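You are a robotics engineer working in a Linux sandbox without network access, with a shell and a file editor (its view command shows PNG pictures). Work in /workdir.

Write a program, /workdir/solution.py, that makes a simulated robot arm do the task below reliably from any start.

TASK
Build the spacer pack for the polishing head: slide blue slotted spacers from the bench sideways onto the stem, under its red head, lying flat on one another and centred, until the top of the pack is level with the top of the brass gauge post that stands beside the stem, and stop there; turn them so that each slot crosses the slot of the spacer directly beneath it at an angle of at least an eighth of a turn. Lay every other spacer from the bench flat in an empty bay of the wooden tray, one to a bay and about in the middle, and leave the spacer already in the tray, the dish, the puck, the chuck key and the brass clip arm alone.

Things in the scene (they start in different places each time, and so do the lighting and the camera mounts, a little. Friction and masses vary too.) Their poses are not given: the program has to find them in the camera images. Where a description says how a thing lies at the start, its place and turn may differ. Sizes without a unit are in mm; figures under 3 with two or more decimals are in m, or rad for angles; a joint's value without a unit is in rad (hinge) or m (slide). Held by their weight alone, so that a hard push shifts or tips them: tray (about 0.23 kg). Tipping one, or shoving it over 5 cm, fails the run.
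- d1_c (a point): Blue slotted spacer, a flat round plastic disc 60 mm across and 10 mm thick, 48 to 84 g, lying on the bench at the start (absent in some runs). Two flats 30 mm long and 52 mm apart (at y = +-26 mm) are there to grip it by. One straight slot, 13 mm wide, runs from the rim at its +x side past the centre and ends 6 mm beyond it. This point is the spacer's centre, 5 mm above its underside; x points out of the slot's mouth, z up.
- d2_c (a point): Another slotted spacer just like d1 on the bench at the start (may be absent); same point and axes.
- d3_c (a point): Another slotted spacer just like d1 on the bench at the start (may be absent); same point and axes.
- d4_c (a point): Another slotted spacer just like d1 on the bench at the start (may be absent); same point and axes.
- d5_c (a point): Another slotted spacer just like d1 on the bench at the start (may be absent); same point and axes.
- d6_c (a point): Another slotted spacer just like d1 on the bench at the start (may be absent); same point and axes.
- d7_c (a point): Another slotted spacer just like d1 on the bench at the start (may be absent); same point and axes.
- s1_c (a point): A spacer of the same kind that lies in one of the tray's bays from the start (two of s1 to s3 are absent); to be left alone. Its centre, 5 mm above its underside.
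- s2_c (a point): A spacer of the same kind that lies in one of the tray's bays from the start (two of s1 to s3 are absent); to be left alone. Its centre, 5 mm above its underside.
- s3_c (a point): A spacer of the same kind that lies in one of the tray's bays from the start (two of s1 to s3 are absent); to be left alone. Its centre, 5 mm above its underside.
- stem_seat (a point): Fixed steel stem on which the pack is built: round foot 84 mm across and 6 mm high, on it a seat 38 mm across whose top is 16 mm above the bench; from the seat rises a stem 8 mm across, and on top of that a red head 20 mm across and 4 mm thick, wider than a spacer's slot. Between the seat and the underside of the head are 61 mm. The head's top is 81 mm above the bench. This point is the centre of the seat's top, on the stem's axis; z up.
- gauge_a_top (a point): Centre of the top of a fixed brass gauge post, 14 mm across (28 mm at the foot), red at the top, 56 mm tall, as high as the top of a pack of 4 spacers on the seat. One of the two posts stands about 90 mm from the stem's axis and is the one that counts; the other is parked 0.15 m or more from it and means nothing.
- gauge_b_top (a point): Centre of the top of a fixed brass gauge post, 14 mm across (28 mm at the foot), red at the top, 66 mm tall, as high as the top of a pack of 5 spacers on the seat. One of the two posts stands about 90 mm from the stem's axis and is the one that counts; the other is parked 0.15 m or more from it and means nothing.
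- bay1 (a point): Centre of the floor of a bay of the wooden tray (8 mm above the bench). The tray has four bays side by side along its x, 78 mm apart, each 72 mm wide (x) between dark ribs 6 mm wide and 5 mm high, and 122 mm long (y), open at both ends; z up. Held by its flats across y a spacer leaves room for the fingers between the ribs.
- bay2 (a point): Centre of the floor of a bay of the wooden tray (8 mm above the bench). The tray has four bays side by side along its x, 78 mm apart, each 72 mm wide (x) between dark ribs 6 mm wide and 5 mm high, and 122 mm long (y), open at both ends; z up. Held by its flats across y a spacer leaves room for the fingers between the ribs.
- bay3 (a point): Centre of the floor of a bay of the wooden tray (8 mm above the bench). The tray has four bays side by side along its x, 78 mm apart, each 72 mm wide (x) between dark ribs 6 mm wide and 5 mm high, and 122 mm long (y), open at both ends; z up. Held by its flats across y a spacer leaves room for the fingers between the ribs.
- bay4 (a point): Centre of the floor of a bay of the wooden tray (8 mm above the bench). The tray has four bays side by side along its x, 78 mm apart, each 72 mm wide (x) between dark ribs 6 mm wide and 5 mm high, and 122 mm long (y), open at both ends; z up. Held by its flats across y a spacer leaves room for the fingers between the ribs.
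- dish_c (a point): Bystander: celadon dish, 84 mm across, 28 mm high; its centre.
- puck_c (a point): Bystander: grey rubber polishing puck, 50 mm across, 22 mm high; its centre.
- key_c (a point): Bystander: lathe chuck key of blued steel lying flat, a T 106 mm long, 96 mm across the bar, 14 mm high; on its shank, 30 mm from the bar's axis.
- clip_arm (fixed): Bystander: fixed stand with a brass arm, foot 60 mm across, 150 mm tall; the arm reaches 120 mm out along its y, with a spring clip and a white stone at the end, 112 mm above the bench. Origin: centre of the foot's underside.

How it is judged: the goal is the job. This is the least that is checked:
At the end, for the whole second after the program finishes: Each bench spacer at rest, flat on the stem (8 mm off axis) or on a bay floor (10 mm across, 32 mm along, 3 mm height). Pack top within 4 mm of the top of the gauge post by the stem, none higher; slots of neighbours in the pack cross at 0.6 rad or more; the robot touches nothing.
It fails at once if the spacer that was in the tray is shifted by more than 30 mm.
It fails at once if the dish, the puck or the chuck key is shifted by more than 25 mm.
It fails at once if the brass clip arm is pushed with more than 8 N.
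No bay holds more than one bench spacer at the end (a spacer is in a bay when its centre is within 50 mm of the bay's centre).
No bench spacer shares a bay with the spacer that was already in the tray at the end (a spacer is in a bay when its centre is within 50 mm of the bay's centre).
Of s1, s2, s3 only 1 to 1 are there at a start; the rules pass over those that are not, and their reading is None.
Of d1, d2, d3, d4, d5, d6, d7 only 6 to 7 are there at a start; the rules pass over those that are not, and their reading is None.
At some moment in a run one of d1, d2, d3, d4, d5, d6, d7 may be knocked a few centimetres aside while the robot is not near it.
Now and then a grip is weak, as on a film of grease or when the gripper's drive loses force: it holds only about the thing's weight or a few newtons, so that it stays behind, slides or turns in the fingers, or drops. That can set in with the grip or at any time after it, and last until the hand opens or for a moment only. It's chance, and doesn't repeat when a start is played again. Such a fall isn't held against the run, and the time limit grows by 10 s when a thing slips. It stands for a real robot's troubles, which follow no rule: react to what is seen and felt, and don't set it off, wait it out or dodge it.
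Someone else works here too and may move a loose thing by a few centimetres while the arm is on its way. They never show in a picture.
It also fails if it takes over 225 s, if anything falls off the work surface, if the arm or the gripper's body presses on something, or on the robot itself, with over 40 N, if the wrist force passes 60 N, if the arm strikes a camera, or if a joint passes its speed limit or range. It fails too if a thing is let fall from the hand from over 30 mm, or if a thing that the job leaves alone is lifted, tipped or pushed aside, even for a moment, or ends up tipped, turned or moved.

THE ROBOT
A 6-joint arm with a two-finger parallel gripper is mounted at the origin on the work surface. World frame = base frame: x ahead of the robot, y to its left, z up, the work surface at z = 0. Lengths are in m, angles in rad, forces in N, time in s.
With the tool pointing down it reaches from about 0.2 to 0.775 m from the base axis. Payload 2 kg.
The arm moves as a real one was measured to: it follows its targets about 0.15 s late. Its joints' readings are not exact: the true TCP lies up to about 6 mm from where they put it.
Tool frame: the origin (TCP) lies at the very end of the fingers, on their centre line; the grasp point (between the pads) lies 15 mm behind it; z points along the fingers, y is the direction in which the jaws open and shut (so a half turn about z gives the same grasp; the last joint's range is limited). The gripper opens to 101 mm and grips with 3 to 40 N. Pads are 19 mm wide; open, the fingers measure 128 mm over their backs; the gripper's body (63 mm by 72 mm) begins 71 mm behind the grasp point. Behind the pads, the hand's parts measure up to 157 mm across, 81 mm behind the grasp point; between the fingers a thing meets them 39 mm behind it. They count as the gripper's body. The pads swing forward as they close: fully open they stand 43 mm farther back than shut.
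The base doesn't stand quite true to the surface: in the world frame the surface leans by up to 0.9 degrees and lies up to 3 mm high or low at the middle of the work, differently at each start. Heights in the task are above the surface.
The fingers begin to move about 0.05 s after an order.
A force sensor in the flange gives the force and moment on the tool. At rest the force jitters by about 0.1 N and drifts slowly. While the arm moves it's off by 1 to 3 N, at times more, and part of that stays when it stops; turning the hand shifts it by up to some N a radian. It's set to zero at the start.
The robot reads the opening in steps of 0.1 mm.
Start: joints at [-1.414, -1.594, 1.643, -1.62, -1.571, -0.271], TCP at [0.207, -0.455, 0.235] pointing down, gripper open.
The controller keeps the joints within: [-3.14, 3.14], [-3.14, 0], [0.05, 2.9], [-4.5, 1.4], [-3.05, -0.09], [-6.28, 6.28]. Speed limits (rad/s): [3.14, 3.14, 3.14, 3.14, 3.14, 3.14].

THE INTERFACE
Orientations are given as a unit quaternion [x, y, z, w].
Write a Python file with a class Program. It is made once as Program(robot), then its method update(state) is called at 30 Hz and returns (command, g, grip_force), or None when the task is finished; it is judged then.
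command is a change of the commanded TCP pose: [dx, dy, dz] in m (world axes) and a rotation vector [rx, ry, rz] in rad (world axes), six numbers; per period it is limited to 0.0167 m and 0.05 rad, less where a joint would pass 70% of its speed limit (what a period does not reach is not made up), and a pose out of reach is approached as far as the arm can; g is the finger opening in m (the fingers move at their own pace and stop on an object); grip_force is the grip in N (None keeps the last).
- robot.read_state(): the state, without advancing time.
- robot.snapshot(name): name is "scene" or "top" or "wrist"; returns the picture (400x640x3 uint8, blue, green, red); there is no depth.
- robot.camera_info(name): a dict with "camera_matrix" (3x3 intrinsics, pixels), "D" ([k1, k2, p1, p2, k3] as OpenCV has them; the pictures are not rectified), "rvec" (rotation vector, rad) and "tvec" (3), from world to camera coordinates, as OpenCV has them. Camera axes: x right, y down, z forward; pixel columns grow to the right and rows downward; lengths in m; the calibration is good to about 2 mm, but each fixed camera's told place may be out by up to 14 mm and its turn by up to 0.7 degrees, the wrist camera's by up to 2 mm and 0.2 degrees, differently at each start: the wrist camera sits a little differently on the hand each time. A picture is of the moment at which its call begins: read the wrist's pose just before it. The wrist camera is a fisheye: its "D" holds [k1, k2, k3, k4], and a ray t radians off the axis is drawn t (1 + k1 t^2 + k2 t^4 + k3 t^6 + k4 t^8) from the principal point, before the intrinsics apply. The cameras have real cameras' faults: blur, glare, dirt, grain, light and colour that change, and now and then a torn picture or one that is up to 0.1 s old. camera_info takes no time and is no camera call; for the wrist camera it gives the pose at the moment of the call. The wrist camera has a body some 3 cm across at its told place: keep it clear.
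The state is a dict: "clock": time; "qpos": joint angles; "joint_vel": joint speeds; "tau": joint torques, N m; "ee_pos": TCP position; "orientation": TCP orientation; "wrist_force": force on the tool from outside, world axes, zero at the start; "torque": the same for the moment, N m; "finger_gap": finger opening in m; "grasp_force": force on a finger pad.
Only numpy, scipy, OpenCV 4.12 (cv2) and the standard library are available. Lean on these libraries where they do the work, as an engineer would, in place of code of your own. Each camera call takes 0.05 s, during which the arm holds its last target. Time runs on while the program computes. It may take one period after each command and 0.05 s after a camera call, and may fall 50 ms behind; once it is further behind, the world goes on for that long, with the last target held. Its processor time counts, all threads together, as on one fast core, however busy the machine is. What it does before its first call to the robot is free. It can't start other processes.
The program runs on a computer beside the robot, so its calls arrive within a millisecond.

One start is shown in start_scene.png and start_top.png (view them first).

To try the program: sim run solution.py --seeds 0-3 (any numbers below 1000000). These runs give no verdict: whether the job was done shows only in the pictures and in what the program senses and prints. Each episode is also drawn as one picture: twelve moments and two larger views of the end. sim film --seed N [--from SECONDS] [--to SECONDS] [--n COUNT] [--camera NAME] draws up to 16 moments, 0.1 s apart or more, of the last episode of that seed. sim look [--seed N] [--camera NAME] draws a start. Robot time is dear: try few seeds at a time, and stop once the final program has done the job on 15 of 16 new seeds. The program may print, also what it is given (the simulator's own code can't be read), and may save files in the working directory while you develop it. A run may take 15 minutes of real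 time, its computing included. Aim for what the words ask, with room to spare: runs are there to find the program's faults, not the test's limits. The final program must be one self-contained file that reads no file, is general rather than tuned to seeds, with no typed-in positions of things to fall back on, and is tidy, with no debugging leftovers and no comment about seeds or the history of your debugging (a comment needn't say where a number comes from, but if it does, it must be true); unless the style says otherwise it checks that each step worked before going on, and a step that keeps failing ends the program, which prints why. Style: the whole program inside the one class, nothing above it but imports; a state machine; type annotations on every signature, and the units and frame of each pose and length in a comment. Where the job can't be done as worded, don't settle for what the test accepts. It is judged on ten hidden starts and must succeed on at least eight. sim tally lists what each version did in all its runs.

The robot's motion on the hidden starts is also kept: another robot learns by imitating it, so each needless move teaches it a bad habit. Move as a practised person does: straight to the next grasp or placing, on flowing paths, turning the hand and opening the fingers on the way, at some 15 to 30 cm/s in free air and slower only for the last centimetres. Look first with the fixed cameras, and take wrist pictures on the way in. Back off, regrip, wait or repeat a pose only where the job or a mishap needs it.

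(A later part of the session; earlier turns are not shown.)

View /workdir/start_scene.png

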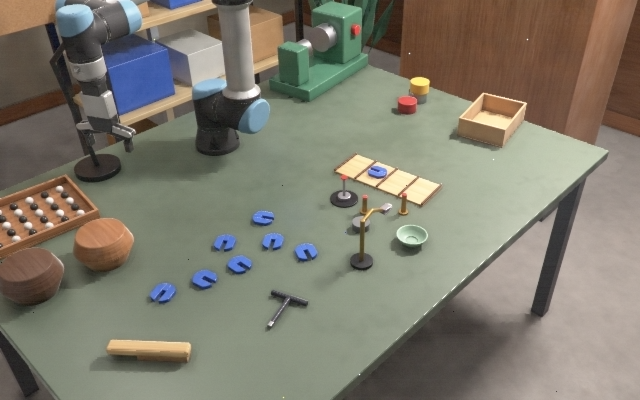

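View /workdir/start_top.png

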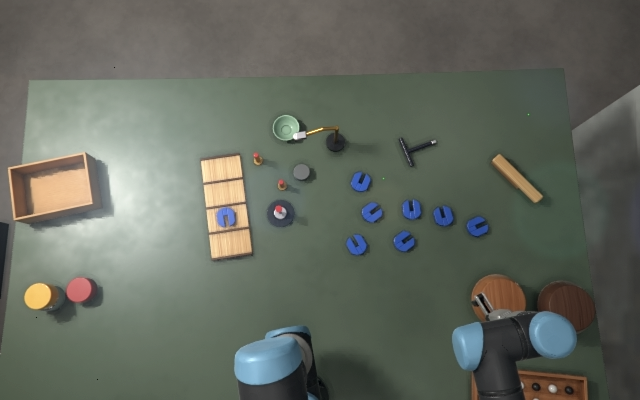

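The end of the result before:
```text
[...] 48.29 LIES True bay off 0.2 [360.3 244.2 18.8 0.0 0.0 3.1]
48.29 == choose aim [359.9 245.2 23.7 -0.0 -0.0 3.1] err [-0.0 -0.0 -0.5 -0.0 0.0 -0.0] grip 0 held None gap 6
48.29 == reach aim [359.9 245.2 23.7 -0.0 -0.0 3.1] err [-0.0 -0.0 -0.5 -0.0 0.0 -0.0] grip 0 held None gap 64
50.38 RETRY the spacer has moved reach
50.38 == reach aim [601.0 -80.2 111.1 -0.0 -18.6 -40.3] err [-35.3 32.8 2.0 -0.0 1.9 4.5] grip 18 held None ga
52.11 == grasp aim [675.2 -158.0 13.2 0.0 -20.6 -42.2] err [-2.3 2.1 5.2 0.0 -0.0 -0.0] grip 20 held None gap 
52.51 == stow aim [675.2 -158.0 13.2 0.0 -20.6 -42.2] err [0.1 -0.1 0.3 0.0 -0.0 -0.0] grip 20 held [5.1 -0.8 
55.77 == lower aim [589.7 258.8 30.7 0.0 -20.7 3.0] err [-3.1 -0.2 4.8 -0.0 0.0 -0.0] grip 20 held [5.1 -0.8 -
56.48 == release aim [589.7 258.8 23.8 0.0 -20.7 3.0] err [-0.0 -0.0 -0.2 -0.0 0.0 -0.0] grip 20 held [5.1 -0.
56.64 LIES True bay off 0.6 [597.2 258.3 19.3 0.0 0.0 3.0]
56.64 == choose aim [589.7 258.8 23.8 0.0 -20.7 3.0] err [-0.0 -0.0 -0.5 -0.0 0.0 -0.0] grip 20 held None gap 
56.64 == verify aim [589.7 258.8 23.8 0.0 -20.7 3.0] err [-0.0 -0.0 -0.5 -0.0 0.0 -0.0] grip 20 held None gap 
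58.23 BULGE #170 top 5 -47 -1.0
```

```bash
cd /workdir && awk '($1>43.4 && $1<47.5)||($1>21.6&&$1<23.8)||($1>52.4&&$1<56)' data/r113.txt | grep -E "held|tray" | cut -c1-120; grep -c held data/r5.txt; grep -B1 -E "fit.*held" data/r5.txt | grep -E "fit.*held" | awk '{c[$3]++; l[$3]=l[$3]"\n"$0} END{for(k in c) if(c[k]>1) print l[k]}' | head -40
```

```text
21.69 == thread aim [566.7 -85.3 9.8 0.0 -0.0 33.8] err [0.2 -0.1 0.3 -0.0 -0.0 -0.0] grip 0 held [-0.1 -0.8 -0.4 0.0 0.
21.69    fit #70 held [-0.8 -0.9 -2.4 0.0 3.7 -0.0] sup 0.98 shown 1.00
21.91    fit #71 held [-0.7 -0.9 -2.5 0.0 3.5 -0.0] sup 0.98 shown 1.00
22.12    fit #72 held [-0.7 -0.8 -2.4 0.0 2.9 -0.0] sup 0.98 shown 1.00
22.34    fit #73 held [-0.5 -0.8 -2.1 0.0 2.4 -0.0] sup 0.98 shown 1.00
22.56    fit #74 held [-0.6 -0.8 -2.4 0.0 3.4 -0.0] sup 0.98 shown 1.00
22.77    fit #75 held [-0.7 -0.9 -2.9 0.0 5.2 -0.0] sup 0.95 shown 1.00
23.77 == lower aim [512.1 39.0 55.1 -0.0 -0.0 43.9] err [-4.6 -4.4 -0.0 0.0 0.0 0.0] grip 0 held [-0.7 -0.8 -2.7 0.0 0.0
43.46 == stow aim [431.2 -426.9 8.2 0.0 -0.0 -12.9] err [0.1 -0.2 0.3 -0.0 -0.0 -0.0] grip 0 held [-0.2 -0.8 -0.4 0.0 0.
45.56    fit #140 held [0.8 -0.8 -2.6 0.0 -0.8 0.0] sup 0.98 shown 1.00
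45.56    tray wrist [475.8 243.7 13.8 0.0 0.0 5.0] 1.08
45.77    fit #141 held [0.7 -0.8 -2.9 0.0 -0.7 0.0] sup 0.95 shown 1.00
45.77    tray wrist [476.1 244.8 13.8 0.0 0.0 5.0] 1.00
45.99    fit #142 held [0.5 -0.7 -3.6 0.0 0.2 0.0] sup 0.98 shown 1.00
45.99    tray wrist [476.7 248.3 13.8 0.0 0.0 2.1] 0.99
46.21    fit #143 held [0.5 -0.8 -3.5 0.0 0.1 0.0] sup 0.95 shown 1.00
46.21    tray wrist [477.1 250.9 13.8 0.0 0.0 4.0] 1.40
46.42    fit #144 held [0.5 -0.7 -2.8 0.0 -1.9 0.0] sup 0.95 shown 1.00
46.42    tray wrist [476.8 249.3 13.8 0.0 0.0 1.2] 1.44
46.64    fit #145 held [0.5 -0.8 -3.4 0.0 0.1 0.0] sup 0.88 shown 1.00
46.64    tray wrist [477.4 254.1 13.8 0.0 0.0 3.5] 1.08
46.86    fit #146 held [0.1 -0.8 -4.1 0.0 0.4 0.0] sup 0.86 shown 1.00
46.86    tray wrist [477.4 252.1 13.8 0.0 0.0 3.5] 0.98
47.08    fit #147 held [0.2 -0.8 -3.7 0.0 -1.4 -0.0] sup 0.80 shown 1.00
47.08    tray wrist [477.4 250.0 13.8 0.0 0.0 0.6] 1.03
47.46 == lower aim [359.9 245.2 30.0 -0.0 -0.0 3.1] err [-0.1 -0.1 6.1 -0.0 0.0 0.0] grip 0 held [0.2 -0.8 -3.7 0.0 0.0 
52.51 == stow aim [675.2 -158.0 13.2 0.0 -20.6 -42.2] err [0.1 -0.1 0.3 0.0 -0.0 -0.0] grip 20 held [5.1 -0.8 -6.1 -0.0 
53.84    tray wrist [481.7 249.3 14.3 0.0 0.0 0.3] 0.46
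54.06    tray wrist [475.4 248.5 14.3 0.0 0.0 3.1] 0.90
54.27    tray wrist [479.3 250.3 14.3 0.0 0.0 1.7] 1.12
54.49    tray wrist [481.8 250.8 14.3 0.0 0.0 4.6] 1.57
54.71    tray wrist [480.6 251.5 14.3 0.0 0.0 5.3] 1.43
54.92    tray wrist [480.7 254.6 14.3 0.0 0.0 3.0] 1.05
55.14    tray wrist [480.8 253.0 14.3 0.0 0.0 3.0] 1.10
55.36    tray wrist [481.2 253.2 14.3 0.0 0.0 3.0] 1.06
55.77 == lower aim [589.7 258.8 30.7 0.0 -20.7 3.0] err [-3.1 -0.2 4.8 -0.0 0.0 -0.0] grip 20 held [5.1 -0.8 -6.1 -0.0 2
78
```

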